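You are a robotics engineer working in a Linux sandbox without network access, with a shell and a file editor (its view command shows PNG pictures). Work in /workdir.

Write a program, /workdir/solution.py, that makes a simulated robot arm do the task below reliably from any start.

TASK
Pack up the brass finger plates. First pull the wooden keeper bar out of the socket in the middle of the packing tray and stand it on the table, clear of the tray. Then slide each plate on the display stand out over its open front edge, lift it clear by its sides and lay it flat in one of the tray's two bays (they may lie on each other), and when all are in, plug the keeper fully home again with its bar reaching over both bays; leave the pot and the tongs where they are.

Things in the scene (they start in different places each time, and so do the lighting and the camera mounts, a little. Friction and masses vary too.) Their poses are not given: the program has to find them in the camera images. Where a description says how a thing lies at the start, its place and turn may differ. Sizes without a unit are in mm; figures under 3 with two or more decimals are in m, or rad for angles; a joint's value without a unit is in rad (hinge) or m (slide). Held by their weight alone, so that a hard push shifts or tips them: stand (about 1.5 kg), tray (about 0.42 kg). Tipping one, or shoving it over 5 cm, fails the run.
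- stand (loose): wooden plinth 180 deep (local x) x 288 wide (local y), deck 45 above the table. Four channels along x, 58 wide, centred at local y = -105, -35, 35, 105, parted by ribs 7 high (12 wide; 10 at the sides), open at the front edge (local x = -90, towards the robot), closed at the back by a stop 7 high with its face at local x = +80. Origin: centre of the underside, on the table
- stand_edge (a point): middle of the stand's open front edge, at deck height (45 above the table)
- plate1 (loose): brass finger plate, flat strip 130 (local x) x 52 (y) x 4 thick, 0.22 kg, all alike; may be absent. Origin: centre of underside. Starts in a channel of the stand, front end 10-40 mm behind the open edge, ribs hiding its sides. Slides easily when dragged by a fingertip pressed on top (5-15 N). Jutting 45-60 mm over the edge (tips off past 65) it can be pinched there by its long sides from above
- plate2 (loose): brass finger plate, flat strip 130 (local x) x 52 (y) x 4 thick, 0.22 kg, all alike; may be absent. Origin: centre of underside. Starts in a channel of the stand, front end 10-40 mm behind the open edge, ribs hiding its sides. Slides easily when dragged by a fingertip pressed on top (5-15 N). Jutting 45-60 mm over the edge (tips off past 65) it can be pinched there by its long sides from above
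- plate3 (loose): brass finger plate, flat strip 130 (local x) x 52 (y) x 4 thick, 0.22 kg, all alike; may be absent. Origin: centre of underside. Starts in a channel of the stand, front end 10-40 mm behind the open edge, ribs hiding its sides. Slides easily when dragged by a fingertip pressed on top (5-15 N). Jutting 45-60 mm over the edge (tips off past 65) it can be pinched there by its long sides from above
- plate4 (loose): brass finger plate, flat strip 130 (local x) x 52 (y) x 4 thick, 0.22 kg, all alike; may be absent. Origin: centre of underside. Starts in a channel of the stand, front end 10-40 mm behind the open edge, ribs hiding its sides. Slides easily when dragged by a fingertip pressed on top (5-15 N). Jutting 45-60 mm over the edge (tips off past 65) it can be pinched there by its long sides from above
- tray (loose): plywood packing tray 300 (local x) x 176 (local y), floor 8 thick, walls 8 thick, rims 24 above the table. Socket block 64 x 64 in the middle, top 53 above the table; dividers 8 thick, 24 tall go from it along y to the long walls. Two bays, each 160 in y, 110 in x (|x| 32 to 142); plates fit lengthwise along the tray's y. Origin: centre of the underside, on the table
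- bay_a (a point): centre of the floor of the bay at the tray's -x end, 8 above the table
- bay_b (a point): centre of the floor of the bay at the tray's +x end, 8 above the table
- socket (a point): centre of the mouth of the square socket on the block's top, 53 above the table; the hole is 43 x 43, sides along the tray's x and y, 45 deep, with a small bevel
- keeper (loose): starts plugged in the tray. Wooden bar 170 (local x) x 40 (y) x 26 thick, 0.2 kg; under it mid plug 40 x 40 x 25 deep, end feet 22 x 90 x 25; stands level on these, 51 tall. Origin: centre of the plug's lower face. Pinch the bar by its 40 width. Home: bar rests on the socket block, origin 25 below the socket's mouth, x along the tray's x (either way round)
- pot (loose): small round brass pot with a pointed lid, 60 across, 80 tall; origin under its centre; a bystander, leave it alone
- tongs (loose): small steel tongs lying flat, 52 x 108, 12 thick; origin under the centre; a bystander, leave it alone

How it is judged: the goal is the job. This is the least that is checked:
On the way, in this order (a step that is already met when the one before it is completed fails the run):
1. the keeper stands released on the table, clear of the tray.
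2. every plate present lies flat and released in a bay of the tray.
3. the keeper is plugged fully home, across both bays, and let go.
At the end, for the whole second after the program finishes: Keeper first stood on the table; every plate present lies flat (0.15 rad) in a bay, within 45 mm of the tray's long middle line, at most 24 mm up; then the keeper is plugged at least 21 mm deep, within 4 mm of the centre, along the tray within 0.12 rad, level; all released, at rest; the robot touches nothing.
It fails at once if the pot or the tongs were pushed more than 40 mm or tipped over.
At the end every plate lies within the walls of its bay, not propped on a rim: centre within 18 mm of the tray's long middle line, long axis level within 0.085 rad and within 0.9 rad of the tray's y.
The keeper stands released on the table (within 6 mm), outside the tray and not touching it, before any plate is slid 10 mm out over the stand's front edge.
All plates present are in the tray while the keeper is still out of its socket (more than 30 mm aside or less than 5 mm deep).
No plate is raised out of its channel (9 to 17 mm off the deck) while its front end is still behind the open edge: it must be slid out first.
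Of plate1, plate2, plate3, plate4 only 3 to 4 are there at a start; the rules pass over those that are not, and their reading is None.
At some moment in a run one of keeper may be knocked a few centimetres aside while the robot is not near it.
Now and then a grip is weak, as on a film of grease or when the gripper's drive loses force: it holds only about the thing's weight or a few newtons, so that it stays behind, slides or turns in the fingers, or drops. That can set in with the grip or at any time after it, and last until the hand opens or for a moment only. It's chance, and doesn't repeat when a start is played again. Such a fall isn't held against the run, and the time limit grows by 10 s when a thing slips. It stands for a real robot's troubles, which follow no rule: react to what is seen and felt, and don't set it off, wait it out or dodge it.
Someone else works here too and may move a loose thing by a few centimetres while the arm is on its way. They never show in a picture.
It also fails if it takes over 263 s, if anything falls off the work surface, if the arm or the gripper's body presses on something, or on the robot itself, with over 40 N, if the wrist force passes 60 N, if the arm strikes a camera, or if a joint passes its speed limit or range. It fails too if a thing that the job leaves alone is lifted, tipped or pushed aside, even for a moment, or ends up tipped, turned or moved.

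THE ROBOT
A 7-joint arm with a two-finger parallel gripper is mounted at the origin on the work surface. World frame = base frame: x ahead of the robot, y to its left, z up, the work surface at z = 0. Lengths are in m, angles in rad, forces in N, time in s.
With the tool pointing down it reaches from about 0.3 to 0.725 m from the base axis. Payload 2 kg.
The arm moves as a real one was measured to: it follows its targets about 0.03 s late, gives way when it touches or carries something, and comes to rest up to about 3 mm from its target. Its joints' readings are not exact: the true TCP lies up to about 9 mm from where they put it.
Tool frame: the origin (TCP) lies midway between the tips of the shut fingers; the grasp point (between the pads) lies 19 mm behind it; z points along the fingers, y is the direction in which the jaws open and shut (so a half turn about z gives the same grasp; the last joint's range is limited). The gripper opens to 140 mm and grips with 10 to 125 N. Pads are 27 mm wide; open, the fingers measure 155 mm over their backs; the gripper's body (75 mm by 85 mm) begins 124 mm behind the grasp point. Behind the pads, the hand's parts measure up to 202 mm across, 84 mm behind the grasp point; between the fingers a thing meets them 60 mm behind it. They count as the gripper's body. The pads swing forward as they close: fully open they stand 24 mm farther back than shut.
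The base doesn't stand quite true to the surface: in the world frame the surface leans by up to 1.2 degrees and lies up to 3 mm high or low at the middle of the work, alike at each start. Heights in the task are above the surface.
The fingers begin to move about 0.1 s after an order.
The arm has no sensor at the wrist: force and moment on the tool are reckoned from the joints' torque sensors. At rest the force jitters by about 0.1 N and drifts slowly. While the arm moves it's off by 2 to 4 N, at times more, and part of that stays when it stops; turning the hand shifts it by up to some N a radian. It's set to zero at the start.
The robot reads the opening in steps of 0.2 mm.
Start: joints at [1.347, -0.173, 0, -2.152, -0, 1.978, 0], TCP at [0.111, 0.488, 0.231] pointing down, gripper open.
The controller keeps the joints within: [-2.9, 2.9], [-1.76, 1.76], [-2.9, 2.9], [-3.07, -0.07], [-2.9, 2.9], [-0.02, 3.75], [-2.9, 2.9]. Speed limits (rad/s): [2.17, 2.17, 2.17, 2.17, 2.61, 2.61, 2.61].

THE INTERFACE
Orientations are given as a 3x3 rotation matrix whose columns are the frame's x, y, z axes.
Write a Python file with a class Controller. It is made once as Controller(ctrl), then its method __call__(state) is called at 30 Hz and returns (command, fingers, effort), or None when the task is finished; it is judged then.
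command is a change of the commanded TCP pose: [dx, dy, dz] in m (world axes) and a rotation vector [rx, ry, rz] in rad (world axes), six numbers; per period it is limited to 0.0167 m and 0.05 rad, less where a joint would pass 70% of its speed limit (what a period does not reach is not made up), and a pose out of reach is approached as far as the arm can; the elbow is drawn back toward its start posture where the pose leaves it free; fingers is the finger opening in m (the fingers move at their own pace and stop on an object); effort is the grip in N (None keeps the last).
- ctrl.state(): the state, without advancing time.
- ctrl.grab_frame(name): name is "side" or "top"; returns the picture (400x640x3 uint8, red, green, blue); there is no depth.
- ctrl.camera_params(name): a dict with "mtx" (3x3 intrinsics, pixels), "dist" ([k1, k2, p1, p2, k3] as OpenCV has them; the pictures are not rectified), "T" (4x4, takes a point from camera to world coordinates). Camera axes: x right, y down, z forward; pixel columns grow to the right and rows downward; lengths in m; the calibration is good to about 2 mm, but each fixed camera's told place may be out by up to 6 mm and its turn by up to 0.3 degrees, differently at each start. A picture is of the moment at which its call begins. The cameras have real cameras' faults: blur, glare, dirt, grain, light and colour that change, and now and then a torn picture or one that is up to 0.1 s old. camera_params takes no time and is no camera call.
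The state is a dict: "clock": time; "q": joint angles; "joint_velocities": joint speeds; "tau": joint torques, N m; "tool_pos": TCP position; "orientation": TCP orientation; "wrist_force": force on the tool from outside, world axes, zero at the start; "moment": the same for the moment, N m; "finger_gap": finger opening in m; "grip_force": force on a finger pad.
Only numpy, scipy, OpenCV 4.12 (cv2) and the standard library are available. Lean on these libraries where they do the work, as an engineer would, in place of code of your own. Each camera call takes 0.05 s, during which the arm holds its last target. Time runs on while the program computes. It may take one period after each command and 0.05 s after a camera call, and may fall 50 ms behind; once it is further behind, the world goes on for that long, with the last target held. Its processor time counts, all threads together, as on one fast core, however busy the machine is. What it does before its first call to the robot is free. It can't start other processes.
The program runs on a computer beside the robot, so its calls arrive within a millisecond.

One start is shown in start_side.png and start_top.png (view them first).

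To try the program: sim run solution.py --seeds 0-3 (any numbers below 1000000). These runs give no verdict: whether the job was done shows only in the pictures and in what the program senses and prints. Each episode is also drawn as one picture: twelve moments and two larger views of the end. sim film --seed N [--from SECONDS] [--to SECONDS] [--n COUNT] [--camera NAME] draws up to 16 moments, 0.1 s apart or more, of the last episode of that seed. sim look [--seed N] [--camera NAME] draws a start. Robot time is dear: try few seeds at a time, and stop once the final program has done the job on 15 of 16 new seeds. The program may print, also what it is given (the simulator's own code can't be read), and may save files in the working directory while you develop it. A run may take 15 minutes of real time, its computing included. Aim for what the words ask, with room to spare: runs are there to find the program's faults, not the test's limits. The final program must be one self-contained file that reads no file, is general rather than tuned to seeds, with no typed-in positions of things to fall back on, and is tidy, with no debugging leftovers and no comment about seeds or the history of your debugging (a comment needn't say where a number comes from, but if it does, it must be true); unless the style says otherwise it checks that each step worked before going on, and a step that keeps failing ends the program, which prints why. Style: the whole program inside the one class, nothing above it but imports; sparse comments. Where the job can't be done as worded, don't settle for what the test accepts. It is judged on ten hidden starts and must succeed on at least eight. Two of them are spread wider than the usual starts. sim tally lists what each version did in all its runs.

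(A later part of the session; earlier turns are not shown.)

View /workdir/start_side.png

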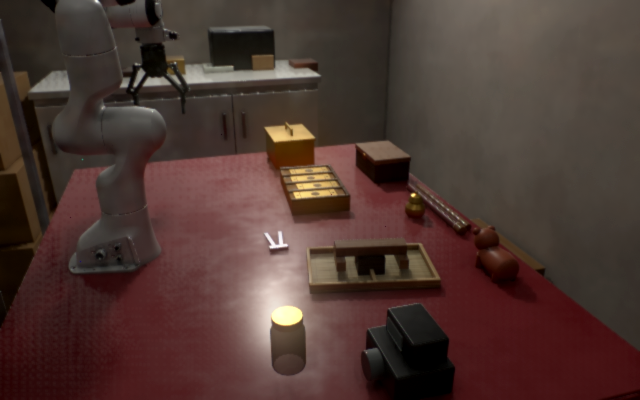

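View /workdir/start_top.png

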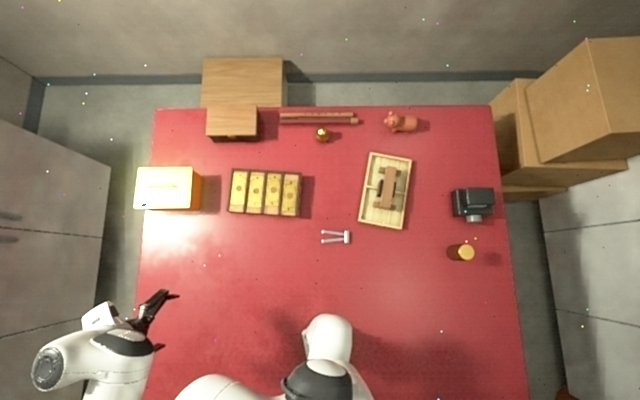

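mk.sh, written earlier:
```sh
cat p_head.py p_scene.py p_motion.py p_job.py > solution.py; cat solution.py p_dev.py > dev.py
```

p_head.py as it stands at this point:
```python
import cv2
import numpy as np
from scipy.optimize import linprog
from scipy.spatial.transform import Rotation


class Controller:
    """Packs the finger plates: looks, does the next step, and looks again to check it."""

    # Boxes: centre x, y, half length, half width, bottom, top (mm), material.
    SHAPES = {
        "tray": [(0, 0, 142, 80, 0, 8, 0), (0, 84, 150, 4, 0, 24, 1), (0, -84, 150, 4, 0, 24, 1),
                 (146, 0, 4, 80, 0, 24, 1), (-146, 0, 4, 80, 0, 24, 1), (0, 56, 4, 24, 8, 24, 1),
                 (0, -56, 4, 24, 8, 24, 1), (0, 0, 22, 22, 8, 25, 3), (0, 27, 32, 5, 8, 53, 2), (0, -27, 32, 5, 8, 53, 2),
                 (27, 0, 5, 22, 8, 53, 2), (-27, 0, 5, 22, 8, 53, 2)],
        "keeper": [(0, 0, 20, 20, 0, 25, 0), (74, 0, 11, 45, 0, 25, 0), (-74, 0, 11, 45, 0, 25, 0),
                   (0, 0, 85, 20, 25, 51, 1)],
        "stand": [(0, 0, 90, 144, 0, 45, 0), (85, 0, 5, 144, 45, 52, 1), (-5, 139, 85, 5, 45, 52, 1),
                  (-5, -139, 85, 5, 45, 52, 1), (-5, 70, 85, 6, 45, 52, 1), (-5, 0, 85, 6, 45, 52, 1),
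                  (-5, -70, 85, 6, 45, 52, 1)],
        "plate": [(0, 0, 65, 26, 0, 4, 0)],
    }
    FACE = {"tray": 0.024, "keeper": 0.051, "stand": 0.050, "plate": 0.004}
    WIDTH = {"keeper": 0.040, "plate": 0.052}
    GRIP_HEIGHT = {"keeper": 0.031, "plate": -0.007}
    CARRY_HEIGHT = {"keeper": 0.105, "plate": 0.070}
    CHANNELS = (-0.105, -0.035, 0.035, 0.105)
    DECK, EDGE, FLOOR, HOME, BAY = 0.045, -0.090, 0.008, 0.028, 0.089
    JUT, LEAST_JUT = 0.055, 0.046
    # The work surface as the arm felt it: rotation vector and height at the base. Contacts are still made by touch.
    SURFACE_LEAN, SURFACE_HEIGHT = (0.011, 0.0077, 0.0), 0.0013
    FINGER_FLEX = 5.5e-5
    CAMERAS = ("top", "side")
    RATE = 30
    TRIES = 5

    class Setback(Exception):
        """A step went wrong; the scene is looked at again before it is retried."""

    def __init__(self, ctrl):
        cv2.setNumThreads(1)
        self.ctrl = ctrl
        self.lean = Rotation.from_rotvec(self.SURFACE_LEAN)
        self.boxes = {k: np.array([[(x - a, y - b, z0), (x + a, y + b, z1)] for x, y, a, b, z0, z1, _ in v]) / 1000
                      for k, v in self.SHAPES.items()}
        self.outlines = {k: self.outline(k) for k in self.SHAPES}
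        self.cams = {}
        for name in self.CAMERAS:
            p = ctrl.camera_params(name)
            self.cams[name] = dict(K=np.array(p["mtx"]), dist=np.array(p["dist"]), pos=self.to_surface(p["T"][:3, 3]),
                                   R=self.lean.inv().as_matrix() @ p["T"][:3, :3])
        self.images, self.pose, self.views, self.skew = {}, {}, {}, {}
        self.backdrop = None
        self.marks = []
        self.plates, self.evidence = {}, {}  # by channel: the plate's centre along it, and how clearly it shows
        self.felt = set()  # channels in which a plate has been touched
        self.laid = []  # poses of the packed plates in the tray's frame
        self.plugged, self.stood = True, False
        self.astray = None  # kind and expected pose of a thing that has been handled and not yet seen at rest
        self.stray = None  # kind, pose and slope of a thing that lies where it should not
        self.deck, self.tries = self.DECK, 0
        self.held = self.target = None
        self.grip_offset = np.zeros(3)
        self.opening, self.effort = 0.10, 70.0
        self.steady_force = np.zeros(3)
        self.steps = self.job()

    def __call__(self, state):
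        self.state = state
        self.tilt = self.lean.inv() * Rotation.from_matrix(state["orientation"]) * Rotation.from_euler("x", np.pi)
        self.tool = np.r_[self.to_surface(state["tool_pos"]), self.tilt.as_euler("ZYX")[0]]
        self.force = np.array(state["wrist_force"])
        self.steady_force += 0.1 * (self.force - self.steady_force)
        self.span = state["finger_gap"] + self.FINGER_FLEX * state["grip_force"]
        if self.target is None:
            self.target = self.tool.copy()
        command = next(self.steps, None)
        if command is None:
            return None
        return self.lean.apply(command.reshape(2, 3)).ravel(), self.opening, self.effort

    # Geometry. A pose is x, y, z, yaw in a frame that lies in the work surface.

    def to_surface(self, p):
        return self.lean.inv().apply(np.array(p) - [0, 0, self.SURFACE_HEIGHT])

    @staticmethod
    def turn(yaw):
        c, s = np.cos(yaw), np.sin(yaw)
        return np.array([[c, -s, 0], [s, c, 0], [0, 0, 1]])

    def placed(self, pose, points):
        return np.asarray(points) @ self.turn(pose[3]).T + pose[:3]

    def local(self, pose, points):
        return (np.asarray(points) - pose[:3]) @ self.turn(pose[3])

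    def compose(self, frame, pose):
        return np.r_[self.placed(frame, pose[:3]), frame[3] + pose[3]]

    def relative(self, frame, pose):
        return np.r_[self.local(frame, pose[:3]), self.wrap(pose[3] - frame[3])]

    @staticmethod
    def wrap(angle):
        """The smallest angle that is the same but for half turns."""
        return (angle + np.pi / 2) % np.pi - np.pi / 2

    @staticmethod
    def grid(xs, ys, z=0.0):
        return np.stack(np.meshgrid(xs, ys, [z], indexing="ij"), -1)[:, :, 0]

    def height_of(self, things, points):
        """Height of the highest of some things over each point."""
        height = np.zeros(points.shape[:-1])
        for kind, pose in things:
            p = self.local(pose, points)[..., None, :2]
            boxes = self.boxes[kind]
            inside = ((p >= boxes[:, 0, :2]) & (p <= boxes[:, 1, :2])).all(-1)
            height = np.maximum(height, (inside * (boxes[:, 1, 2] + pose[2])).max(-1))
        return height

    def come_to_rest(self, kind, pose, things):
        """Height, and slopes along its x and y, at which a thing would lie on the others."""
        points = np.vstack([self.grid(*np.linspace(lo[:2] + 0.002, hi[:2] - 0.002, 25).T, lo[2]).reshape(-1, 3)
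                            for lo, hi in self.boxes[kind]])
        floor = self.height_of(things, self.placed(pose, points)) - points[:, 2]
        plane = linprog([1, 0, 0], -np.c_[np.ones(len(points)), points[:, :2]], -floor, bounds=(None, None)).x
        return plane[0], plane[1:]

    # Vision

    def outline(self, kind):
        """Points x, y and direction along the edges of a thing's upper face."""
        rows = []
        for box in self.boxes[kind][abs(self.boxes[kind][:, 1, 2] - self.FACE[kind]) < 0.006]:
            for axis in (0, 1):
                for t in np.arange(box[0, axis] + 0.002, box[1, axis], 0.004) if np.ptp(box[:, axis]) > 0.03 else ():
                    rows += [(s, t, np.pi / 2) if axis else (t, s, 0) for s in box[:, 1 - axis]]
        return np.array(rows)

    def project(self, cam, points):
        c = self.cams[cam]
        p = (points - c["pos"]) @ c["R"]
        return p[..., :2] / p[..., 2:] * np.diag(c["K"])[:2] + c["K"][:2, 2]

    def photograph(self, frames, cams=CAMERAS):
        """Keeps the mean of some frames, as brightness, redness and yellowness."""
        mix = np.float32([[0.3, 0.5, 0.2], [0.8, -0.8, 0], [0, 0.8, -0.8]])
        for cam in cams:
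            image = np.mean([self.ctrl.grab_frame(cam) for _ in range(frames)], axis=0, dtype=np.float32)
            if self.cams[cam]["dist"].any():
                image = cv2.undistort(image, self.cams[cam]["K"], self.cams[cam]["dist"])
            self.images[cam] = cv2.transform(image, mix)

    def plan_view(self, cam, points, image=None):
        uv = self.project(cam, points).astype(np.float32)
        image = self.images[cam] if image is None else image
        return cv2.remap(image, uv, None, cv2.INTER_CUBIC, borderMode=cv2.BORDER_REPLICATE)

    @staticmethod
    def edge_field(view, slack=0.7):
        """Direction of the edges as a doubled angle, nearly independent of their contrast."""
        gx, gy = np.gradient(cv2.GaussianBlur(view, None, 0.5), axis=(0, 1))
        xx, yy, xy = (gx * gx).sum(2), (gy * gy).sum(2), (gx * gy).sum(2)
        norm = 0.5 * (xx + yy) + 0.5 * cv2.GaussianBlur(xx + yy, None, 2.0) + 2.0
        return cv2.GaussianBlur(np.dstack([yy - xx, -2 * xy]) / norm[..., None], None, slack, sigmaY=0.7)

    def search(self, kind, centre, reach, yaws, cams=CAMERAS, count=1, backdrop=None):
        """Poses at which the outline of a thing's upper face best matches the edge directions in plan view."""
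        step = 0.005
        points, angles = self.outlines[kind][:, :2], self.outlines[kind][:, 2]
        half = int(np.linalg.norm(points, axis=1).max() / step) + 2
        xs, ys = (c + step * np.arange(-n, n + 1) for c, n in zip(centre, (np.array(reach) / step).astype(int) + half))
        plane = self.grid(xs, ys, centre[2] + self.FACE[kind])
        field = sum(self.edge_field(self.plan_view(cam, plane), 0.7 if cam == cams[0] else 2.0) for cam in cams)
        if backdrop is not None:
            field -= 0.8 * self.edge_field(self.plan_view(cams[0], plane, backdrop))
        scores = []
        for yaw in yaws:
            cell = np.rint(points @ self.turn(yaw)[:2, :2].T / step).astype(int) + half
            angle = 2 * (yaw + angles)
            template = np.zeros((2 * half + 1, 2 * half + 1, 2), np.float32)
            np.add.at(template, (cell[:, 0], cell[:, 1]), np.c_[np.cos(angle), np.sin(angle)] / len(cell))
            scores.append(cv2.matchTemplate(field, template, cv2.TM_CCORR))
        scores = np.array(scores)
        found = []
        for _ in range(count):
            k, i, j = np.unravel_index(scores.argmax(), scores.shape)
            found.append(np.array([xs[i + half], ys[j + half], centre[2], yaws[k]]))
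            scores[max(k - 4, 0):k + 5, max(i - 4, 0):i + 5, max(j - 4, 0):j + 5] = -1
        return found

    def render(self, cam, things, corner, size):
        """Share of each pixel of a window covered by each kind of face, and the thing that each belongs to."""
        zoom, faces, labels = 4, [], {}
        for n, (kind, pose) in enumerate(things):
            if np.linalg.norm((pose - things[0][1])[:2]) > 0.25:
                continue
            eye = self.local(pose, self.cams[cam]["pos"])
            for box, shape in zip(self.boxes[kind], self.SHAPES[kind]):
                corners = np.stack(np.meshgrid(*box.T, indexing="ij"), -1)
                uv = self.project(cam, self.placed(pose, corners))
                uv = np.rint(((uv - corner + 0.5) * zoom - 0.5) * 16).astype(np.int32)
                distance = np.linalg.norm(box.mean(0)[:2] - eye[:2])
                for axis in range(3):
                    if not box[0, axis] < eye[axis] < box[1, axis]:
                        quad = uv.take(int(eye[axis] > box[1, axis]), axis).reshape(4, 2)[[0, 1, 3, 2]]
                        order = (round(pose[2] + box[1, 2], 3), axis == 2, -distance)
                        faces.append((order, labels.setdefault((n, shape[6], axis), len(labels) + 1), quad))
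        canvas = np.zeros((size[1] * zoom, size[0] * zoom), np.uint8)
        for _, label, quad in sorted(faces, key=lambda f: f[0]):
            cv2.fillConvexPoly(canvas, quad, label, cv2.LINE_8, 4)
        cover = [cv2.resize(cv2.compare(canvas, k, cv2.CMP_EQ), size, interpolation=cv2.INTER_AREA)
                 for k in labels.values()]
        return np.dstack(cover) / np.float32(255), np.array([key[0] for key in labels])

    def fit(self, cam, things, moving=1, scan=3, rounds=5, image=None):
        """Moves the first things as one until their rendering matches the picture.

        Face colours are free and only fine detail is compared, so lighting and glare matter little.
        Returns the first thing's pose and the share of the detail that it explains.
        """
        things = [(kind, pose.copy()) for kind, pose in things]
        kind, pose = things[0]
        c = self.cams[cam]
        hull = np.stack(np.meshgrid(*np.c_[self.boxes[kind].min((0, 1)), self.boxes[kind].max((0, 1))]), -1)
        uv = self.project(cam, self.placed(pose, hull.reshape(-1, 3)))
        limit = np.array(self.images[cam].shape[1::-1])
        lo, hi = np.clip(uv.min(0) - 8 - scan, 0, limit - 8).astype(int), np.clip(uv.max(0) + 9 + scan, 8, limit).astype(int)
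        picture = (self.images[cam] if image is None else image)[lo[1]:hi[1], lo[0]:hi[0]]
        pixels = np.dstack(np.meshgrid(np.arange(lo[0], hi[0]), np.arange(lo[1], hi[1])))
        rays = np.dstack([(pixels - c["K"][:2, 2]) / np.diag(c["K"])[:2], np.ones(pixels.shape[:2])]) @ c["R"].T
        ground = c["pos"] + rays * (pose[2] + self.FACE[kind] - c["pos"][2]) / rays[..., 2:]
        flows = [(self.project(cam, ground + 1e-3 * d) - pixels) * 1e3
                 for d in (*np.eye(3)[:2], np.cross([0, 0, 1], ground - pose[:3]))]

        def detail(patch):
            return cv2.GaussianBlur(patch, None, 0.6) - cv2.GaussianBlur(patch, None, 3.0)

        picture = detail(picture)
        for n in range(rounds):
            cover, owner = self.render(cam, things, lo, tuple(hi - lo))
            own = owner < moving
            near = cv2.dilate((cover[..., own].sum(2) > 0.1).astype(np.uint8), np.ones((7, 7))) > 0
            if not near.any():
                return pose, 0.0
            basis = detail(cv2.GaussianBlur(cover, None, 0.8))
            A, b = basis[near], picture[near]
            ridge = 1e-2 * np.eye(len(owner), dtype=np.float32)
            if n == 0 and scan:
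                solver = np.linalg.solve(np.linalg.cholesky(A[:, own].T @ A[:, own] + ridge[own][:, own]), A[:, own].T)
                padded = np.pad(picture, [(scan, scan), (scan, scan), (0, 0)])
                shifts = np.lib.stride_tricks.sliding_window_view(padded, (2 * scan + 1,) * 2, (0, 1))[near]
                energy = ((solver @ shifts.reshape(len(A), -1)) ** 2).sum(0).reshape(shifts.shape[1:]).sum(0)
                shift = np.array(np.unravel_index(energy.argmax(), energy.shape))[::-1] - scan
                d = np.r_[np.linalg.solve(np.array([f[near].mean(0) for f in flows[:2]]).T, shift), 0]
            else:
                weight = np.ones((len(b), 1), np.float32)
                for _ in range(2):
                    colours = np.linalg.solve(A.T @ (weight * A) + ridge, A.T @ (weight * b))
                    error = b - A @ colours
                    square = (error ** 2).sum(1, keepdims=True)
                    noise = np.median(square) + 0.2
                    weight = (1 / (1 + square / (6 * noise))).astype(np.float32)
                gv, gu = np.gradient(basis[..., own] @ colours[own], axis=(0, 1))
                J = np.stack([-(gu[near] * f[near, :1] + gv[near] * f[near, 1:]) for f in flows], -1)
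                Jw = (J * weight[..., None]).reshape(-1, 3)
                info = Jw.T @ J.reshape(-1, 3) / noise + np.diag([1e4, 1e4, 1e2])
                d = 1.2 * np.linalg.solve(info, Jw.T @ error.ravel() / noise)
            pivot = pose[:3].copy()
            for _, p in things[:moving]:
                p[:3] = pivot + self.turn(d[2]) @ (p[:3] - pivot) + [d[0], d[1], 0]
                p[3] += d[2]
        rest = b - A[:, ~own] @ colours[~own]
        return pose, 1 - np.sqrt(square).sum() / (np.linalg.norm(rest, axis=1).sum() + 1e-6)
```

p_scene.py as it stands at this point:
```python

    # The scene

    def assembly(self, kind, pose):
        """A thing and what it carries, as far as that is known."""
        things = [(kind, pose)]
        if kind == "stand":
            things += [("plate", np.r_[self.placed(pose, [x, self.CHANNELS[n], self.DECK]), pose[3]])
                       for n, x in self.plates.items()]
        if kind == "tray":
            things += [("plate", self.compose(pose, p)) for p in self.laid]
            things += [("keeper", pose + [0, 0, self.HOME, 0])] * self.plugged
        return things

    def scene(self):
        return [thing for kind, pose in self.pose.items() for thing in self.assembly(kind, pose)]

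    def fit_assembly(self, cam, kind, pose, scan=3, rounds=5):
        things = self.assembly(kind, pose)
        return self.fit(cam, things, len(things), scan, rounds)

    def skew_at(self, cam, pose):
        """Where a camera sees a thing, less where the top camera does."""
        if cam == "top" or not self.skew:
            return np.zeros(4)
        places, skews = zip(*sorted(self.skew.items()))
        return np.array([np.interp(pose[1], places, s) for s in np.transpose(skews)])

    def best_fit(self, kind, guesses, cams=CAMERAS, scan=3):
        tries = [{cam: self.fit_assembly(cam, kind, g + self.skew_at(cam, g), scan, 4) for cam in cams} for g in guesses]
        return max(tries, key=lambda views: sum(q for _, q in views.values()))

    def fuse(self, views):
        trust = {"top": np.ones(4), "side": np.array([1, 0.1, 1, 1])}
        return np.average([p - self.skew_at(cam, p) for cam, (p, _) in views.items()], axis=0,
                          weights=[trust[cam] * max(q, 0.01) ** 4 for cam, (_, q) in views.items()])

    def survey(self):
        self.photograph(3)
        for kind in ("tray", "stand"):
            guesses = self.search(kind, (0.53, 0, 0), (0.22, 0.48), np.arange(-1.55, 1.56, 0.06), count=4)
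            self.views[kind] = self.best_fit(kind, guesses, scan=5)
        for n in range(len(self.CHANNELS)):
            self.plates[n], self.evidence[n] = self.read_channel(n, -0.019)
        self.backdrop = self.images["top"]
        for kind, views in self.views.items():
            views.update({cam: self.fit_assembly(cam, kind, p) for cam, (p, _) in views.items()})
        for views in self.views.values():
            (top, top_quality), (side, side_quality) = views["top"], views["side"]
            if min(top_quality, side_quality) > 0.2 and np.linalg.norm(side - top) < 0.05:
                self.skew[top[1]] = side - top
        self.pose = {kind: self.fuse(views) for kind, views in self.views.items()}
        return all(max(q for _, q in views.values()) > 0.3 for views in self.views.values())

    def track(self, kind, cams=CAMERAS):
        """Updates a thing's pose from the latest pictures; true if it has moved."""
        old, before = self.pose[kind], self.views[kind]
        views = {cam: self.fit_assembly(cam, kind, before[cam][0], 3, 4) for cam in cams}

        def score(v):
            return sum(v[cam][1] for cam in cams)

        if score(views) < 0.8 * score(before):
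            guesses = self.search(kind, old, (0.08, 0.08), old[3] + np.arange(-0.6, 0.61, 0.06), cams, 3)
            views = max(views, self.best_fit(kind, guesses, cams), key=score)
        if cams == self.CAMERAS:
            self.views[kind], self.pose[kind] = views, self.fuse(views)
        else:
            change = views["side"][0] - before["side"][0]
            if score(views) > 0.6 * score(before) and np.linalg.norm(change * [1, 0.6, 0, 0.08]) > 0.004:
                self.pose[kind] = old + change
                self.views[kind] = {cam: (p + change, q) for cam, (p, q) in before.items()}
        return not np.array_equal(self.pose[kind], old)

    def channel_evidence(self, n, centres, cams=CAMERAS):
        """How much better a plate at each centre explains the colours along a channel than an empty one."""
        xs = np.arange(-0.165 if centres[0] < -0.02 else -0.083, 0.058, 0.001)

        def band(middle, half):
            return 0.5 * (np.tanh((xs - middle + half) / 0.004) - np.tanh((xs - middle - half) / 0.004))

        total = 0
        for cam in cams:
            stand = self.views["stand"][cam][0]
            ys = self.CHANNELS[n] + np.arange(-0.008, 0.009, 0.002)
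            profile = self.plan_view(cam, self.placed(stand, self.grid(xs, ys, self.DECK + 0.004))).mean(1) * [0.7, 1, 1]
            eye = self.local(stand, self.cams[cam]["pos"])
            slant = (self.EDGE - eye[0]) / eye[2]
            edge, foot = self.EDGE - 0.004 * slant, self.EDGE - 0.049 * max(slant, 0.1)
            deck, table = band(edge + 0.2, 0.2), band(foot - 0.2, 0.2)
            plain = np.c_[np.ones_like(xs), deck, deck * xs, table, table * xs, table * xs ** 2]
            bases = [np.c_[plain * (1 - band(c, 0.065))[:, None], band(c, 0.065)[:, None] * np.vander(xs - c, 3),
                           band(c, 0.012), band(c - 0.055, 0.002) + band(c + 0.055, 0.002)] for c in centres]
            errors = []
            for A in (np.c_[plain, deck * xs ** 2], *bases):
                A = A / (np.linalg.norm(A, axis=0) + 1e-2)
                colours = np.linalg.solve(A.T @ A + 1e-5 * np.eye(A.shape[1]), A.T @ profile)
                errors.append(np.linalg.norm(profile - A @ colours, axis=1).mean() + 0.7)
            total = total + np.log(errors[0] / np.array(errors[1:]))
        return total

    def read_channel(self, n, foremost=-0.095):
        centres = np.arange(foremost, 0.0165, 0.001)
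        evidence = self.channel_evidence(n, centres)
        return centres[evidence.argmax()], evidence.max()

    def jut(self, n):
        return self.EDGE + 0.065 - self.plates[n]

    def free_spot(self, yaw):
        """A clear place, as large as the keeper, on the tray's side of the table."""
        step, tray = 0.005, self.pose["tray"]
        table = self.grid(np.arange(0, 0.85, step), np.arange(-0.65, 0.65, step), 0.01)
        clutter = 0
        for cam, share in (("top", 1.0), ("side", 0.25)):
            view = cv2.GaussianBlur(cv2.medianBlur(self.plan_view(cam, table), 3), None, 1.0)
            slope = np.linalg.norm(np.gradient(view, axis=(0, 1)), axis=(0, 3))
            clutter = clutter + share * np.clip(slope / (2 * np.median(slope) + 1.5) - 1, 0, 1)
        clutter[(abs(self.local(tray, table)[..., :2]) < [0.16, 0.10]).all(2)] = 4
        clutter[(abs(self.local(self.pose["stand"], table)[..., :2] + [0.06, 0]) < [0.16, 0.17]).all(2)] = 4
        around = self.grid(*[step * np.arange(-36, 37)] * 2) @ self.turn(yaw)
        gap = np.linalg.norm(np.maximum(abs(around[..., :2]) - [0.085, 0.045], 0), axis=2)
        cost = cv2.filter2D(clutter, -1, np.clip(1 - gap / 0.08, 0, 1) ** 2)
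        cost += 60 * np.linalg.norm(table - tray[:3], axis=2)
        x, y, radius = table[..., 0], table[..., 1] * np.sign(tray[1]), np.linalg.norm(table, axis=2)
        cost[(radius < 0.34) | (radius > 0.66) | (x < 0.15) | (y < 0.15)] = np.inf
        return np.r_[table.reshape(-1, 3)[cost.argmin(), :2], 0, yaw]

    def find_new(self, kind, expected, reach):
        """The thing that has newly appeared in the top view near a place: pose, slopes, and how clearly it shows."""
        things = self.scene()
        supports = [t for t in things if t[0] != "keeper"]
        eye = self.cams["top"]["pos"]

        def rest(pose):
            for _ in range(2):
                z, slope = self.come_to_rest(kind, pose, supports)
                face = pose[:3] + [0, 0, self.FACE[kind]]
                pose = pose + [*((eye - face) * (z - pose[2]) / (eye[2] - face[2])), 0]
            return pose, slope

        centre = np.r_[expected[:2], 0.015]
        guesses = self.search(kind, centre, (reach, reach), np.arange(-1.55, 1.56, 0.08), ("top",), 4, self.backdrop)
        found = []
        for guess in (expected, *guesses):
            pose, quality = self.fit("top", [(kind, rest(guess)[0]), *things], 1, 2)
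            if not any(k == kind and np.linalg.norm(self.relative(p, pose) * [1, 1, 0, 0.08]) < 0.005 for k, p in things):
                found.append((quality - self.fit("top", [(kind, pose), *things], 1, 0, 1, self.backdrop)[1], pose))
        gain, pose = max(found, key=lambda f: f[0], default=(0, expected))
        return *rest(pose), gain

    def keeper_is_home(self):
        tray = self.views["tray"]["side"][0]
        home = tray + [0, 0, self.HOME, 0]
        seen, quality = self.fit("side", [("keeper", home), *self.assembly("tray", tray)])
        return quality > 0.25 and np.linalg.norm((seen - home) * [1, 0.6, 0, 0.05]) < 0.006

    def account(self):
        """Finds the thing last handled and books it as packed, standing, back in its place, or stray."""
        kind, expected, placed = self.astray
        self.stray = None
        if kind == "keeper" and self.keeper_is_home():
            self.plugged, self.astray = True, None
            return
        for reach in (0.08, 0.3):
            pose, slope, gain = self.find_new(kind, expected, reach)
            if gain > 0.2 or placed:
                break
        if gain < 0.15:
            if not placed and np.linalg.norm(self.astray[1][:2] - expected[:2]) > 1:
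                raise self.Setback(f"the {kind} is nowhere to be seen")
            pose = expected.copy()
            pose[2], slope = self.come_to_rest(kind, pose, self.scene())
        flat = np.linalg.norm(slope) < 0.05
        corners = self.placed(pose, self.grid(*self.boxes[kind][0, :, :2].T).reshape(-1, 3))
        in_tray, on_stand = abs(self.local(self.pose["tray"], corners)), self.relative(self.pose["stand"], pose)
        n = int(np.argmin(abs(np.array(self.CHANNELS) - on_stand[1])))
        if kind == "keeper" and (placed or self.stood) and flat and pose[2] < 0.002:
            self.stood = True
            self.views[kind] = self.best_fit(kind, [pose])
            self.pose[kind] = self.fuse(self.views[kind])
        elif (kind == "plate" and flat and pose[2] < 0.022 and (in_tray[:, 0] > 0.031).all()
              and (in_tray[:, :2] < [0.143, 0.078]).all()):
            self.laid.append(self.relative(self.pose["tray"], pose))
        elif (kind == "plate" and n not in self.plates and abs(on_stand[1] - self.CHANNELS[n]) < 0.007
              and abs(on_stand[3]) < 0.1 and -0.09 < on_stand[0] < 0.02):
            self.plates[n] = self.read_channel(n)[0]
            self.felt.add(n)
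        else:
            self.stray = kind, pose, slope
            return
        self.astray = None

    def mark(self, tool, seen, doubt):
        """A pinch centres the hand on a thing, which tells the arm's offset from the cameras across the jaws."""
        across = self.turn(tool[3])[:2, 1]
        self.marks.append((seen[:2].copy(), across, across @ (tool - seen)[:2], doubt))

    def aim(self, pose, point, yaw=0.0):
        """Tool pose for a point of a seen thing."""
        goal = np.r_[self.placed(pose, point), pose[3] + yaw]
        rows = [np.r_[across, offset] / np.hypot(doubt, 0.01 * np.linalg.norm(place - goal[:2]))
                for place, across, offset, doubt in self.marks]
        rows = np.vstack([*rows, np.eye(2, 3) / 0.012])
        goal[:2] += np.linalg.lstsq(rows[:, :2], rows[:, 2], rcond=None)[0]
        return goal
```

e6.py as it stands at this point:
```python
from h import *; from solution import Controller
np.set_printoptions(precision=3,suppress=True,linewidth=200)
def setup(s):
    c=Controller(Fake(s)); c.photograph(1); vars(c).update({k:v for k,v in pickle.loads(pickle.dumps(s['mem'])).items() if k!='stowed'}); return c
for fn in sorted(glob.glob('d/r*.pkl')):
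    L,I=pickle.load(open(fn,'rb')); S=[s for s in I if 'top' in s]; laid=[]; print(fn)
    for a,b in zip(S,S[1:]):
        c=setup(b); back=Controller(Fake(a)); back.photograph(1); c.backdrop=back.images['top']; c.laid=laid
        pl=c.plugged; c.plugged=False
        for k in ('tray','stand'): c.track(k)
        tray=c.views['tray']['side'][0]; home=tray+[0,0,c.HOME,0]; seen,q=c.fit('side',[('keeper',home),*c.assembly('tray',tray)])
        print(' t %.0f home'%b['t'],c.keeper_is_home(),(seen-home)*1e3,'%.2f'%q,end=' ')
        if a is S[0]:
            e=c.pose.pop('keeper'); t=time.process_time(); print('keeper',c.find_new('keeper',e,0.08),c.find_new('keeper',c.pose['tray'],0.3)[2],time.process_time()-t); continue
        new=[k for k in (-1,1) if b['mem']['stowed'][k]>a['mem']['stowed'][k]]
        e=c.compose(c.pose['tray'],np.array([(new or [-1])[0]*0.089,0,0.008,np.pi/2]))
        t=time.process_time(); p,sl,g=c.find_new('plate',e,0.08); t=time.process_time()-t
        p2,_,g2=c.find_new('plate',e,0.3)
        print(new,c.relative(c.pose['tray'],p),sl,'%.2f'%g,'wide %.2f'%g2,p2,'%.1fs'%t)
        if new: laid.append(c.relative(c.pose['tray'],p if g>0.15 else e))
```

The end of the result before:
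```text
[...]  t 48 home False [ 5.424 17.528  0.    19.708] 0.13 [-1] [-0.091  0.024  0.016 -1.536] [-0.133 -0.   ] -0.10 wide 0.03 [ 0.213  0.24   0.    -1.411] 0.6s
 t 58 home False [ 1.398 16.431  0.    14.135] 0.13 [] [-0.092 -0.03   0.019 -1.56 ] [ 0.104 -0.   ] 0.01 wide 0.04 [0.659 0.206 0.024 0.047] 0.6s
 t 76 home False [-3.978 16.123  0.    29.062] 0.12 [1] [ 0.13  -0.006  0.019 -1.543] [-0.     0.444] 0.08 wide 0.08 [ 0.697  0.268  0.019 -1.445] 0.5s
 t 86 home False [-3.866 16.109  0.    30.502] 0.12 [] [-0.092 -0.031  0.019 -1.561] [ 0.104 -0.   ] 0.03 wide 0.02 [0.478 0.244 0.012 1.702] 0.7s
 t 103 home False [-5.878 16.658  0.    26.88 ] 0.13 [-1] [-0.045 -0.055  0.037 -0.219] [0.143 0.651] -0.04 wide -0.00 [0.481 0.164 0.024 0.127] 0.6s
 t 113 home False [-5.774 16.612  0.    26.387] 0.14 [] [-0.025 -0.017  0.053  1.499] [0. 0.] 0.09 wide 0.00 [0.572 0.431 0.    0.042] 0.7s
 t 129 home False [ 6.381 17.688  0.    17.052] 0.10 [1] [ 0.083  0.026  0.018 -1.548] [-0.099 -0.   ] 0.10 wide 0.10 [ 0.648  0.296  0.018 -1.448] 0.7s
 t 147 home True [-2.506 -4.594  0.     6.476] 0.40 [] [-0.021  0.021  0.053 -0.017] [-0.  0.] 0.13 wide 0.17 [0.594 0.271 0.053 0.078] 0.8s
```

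```bash
cd /workdir; python3 - <<'E'
s=open('p_head.py').read()
s=s.replace('''        """Share of each pixel of a window covered by each kind of face, and the thing that each belongs to."""
        zoom, faces, labels = 4, [], {}
        for n, (kind, pose) in enumerate(things):
            if np.linalg.norm((pose - things[0][1])[:2]) > 0.25:
                continue
''','''        """Share of each pixel of a window covered by each kind of face, and the thing that each belongs to."""
        zoom, faces, labels = 4, [], {}
        for n, (kind, pose) in enumerate(things):
''')
a=s.index("    def fit(self")
s=s[:a]+'''    @staticmethod
    def detail(image):
        return cv2.GaussianBlur(image, None, 0.6) - cv2.GaussianBlur(image, None, 3.0)

    @staticmethod
    def paint(A, b):
        """Robust fit of face colours: the colours, what they leave unexplained, and a weight for each pixel."""
        weight = np.ones((len(b), 1), np.float32)
        for _ in range(2):
            colours = np.linalg.solve(A.T @ (weight * A) + 0.01 * np.eye(A.shape[1], dtype=np.float32), A.T @ (weight * b))
            error = b - A @ colours
            square = (error ** 2).sum(1, keepdims=True)
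            noise = np.median(square) + 0.2
            weight = 1 / (1 + square / (6 * noise))
        return colours, error, weight / noise

    def fit(self, cam, moving, still=(), scan=3, rounds=5, image=None):
        """Moves some things as one until their rendering, among the still ones, matches the picture.

        Face colours are free and only fine detail is compared, so lighting and glare matter little. The first round
        scans whole pixels. Returns the first thing's pose and the share of otherwise unexplained detail it explains.
        """
        moving = [(kind, pose.copy()) for kind, pose in moving]
        kind, pose = moving[0]
        still = [t for t in still if np.linalg.norm((t[1] - pose)[:2]) < 0.26]
        c, image = self.cams[cam], self.images[cam] if image is None else image
        hull = np.stack(np.meshgrid(*np.c_[self.boxes[kind].min((0, 1)), self.boxes[kind].max((0, 1))]), -1)
        uv = self.project(cam, self.placed(pose, hull.reshape(-1, 3)))
        limit = np.array(image.shape[1::-1])
        lo = np.clip(uv.min(0) - 8 - scan, 0, limit - 8).astype(int)
        hi = np.clip(uv.max(0) + 9 + scan, 8, limit).astype(int)
        pixels = np.dstack(np.meshgrid(np.arange(lo[0], hi[0]), np.arange(lo[1], hi[1])))
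        rays = np.dstack([(pixels - c["K"][:2, 2]) / np.diag(c["K"])[:2], np.ones(pixels.shape[:2])]) @ c["R"].T
        ground = c["pos"] + rays * (pose[2] + self.FACE[kind] - c["pos"][2]) / rays[..., 2:]
        flows = [(self.project(cam, ground + 1e-3 * d) - pixels) * 1e3
                 for d in (*np.eye(3)[:2], np.cross([0, 0, 1], ground - pose[:3]))]

        def draw(things):
            cover, owner = self.render(cam, things, lo, tuple(hi - lo))
            return cover, self.detail(cv2.GaussianBlur(cover, None, 0.8)), owner

        picture = unexplained = self.detail(image[lo[1]:hi[1], lo[0]:hi[0]])
        if still:
            without = draw(still)[1]
            unexplained = self.paint(without.reshape(-1, without.shape[2]), picture.reshape(-1, 3))[1].reshape(picture.shape)
        for n in range(rounds):
            cover, basis, owner = draw(moving + still)
            own = owner < len(moving)
            near = cv2.dilate((cover[..., own].sum(2) > 0.1).astype(np.uint8), np.ones((7, 7))) > 0
            if not near.any():
                return pose, 0.0
            if n == 0 and scan:
                A = basis[near][:, own]
                solver = np.linalg.solve(np.linalg.cholesky(A.T @ A + 0.01 * np.eye(own.sum(), dtype=np.float32)), A.T)
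                padded = np.pad(unexplained, [(scan, scan), (scan, scan), (0, 0)])
                shifts = np.lib.stride_tricks.sliding_window_view(padded, (2 * scan + 1,) * 2, (0, 1))[near]
                energy = ((solver @ shifts.reshape(len(A), -1)) ** 2).sum(0).reshape(shifts.shape[1:]).sum(0)
                shift = np.array(np.unravel_index(energy.argmax(), energy.shape))[::-1] - scan
                d = np.r_[np.linalg.solve(np.array([f[near].mean(0) for f in flows[:2]]).T, shift), 0]
            else:
                colours, error, weight = self.paint(basis[near], picture[near])
                gv, gu = np.gradient(basis @ colours - (without @ self.paint(without[near], picture[near])[0] if still else 0), axis=(0, 1))
                J = np.stack([-(gu[near] * f[near, :1] + gv[near] * f[near, 1:]) for f in flows], -1)
                Jw = (J * weight[..., None]).reshape(-1, 3)
                d = 1.2 * np.linalg.solve(Jw.T @ J.reshape(-1, 3) + np.diag([1e4, 1e4, 1e2]), Jw.T @ error.ravel())
            pivot = pose[:3].copy()
            for _, p in moving:
                p[:3] = pivot + self.turn(d[2]) @ (p[:3] - pivot) + [d[0], d[1], 0]
                p[3] += d[2]
        rest = self.paint(without[near], picture[near])[1] if still else picture[near]
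        return pose, 1 - np.linalg.norm(error, axis=1).sum() / (np.linalg.norm(rest, axis=1).sum() + 1e-6)
'''
s=s.replace("np.gradient(basis @ colours - (without @ self.paint(without[near], picture[near])[0] if still else 0), axis=(0, 1))","np.gradient(basis @ colours, axis=(0, 1))")
s=s.replace("""                J = np.stack([-(gu[near] * f[near, :1] + gv[near] * f[near, 1:]) for f in flows], -1)
""","""                J = np.stack([-(gu[near] * f[near, :1] + gv[near] * f[near, 1:]) for f in flows], -1)
""")
open('p_head.py','w').write(s)
s=open('p_scene.py').read()
s=s.replace("""        things = self.assembly(kind, pose)
        return self.fit(cam, things, len(things), scan, rounds)""","""        return self.fit(cam, self.assembly(kind, pose), (), scan, rounds)""")
s=s.replace('self.fit("top", [(kind, rest(guess)[0]), *things], 1, 2)','self.fit("top", [(kind, rest(guess)[0])], things, 2, 6)').replace('self.fit("top", [(kind, pose), *things], 1, 0, 1,','self.fit("top", [(kind, pose)], things, 0, 1,')
s=s.replace('[("keeper", home), *self.assembly("tray", tray)])','[("keeper", home)], self.assembly("tray", tray))')
open('p_scene.py','w').write(s)
E
sed -i "s/\[('keeper',home),\*c.assembly('tray',tray)\]/[('keeper',home)],c.assembly('tray',tray)/" e6.py; sh mk.sh
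export OMP_NUM_THREADS=1 OPENBLAS_NUM_THREADS=1; python3 e6.py
```

```text
d/r17992284776.pkl
 t 20 home False [ 8.036 -1.808  0.    -3.952] -0.53 keeper (array([ 0.286, -0.209,  0.   ,  1.347]), array([0., 0.]), np.float32(0.5732825)) 0.57385314 1.7036112140000002
 t 30 home False [ 7.992 -1.782  0.    -4.73 ] -0.53 [] [-0.173  0.029  0.016 -1.255] [0.114 0.35 ] 0.06 wide 0.02 [ 0.483 -0.463  0.     0.231] 0.8s
 t 39 home False [ 7.941 -1.77   0.    -4.708] -0.53 [] [-0.039  0.011  0.049 -0.103] [0.612 0.085] 0.04 wide 0.03 [ 0.79  -0.365  0.     1.55 ] 0.8s
d/r17992286338.pkl
 t 20 home False [ -3.278 -11.564   0.     17.522] -0.21 keeper (array([0.229, 0.305, 0.   , 1.533]), array([0., 0.]), np.float32(0.60970557)) 0.015345216 1.796579501
 t 31 home False [ -3.554 -11.65    0.     20.909] -0.21 [] [-0.127 -0.029  0.024 -1.549] [-0. -0.] -0.00 wide 0.00 [ 0.212  0.286  0.    -1.595] 0.8s
 t 47 home False [  5.347 -12.242   0.     14.326] -0.17 [-1] [-0.09   0.001  0.008  1.54 ] [0. 0.] 0.36 wide 0.36 [ 0.198  0.262  0.    -1.607] 0.8s
 t 58 home False [  1.415 -10.545   0.     35.891] -0.30 [] [-0.097  0.007  0.012 -1.546] [0. 0.] 0.01 wide 0.01 [0.455 0.295 0.012 1.549] 0.7s
 t 74 home False [12.605 -9.526  0.    -2.509] -0.31 [1] [ 0.077  0.006  0.008 -1.565] [0. 0.] 0.16 wide 0.16 [0.629 0.285 0.008 1.528] 0.7s
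 t 84 home False [11.038 -8.552  0.     3.318] -0.40 [] [-0.102 -0.014  0.012  1.559] [0. 0.] -0.01 wide 0.03 [0.179 0.252 0.    1.569] 0.8s
 t 102 home False [ 7.605 -9.74   0.    29.765] -0.37 [-1] [-0.16  -0.002  0.017  1.564] [-0.     0.706] 0.45 wide 0.45 [ 0.392  0.288  0.017 -1.624] 0.9s
 t 108 home False [ 7.352 -9.605  0.    32.751] -0.37 [] [-0.014 -0.067  0.024  0.025] [-0. -0.] 0.02 wide -0.00 [ 0.577  0.55   0.    -0.002] 0.9s
 t 126 home True [-1.058 -1.817  0.    -3.   ] 0.51 [] [-0.012  0.006  0.053  0.008] [-0. -0.] 0.56 wide 0.55 [ 0.545  0.289  0.053 -0.037] 0.8s
d/r17992286706.pkl
 t 21 home False [-0.786  5.5    0.     7.344] -0.90 keeper (array([ 0.296, -0.293,  0.   , -1.389]), array([0., 0.]), np.float32(0.5454661)) 0.5465744 1.6578500840000032
 t 32 home False [-0.789  5.463  0.     7.338] -0.91 [] [-0.01  -0.017  0.053  1.476] [-0. -0.] 0.01 wide 0.01 [ 0.663 -0.28   0.024  0.253] 0.8s
 t 48 home False [-9.638  3.448  0.    24.566] -0.69 [-1] [-0.089 -0.029  0.017  1.558] [ 0.139 -0.   ] 0.21 wide 0.07 [ 0.485 -0.246  0.008  1.764] 0.8s
 t 58 home False [0.264 5.746 0.    4.708] -0.84 [] [-0.095  0.01   0.021 -1.57 ] [0. 0.] 0.01 wide 0.03 [0.425 0.003 0.    1.602] 0.9s
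 t 74 home False [ 0.262  6.076  0.    14.682] -0.81 [1] [ 0.084 -0.051  0.019 -1.532] [ 0.169 -0.   ] 0.44 wide 0.44 [ 0.665 -0.274  0.019 -1.346] 0.8s
 t 85 home False [ 0.436  6.22   0.    14.354] -0.81 [] [-0.095  0.01   0.021 -1.564] [0. 0.] 0.01 wide 0.01 [ 0.477 -0.247  0.021 -1.378] 0.9s
 t 101 home False [ 0.886  6.28   0.    10.995] -0.78 [-1] [-0.088 -0.035  0.039  0.288] [ 0.24 -0.  ] 0.06 wide 0.02 [ 0.687 -0.214  0.023 -1.419] 1.0s
 t 111 home False [0.712 6.262 0.    2.177] -0.80 [] [-0.012 -0.019  0.053 -1.57 ] [-0. -0.] 0.04 wide 0.01 [ 0.646 -0.233  0.023 -1.383] 1.1s
 t 127 home False [2.466 6.449 0.    3.308] -0.85 [1] [ 0.049  0.053  0.019 -0.223] [-0.152  0.067] 0.08 wide 0.01 [ 0.657 -0.212  0.023  1.793] 1.1s
 t 147 home True [-1.472 -1.236  0.     2.855] 0.48 [] [-0.014 -0.007  0.053 -0.031] [-0. -0.] 1.04 wide 1.04 [ 0.56  -0.247  0.053  0.155] 1.0s
d/r17992286824.pkl
 t 21 home False [  7.58   -8.286   0.    -38.846] -0.60 keeper (array([0.274, 0.241, 0.   , 1.673]), array([0., 0.]), np.float32(0.45439327)) 0.45447433 1.6562244229999976
 t 31 home False [  7.691  -7.971   0.    -38.175] -0.61 [] [-0.076  0.027  0.042  0.363] [ 0.24  -0.105] 0.00 wide 0.02 [0.572 0.432 0.    0.039] 0.7s
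 t 48 home False [  1.222  -3.42    0.    -14.84 ] -0.50 [-1] [-0.093 -0.026  0.016 -1.555] [ 0.133 -0.   ] 0.10 wide 0.10 [ 0.477  0.227  0.016 -1.458] 0.8s
 t 58 home False [  0.162  -0.641   0.    -29.455] -0.67 [] [-0.094 -0.027  0.018 -1.557] [ 0.099 -0.   ] 0.01 wide 0.04 [0.655 0.21  0.024 0.056] 0.9s
 t 76 home False [ -8.134   1.049   0.    -34.649] -0.52 [1] [0.086 0.008 0.008 1.565] [0. 0.] 0.25 wide 0.25 [ 0.652  0.278  0.008 -1.479] 0.7s
 t 86 home False [ -8.317   0.134   0.    -26.006] -0.57 [] [-0.095 -0.027  0.018  1.566] [ 0.099 -0.   ] 0.01 wide 0.02 [0.544 0.429 0.    0.044] 1.0s
 t 103 home False [  1.184  -5.381   0.    -26.238] -0.43 [-1] [-0.088 -0.006  0.012  1.375] [0. 0.] 0.05 wide 0.11 [0.475 0.161 0.021 0.119] 0.9s
 t 113 home False [  1.097  -5.291   0.    -25.899] -0.43 [] [-0.102 -0.005  0.012 -1.541] [0. 0.] 0.02 wide 0.02 [ 0.466  0.246  0.012 -1.44 ] 0.9s
 t 129 home False [-10.883   0.24    0.     -0.207] -0.28 [1] [ 0.095 -0.005  0.012  1.4  ] [0. 0.] 0.23 wide 0.23 [0.663 0.266 0.012 1.501] 0.9s
 t 147 home True [-2.445 -3.51   0.     6.178] 0.34 [] [-0.022  0.012  0.053 -0.018] [-0. -0.] 1.08 wide 0.81 [0.582 0.27  0.053 0.106] 0.9s
```

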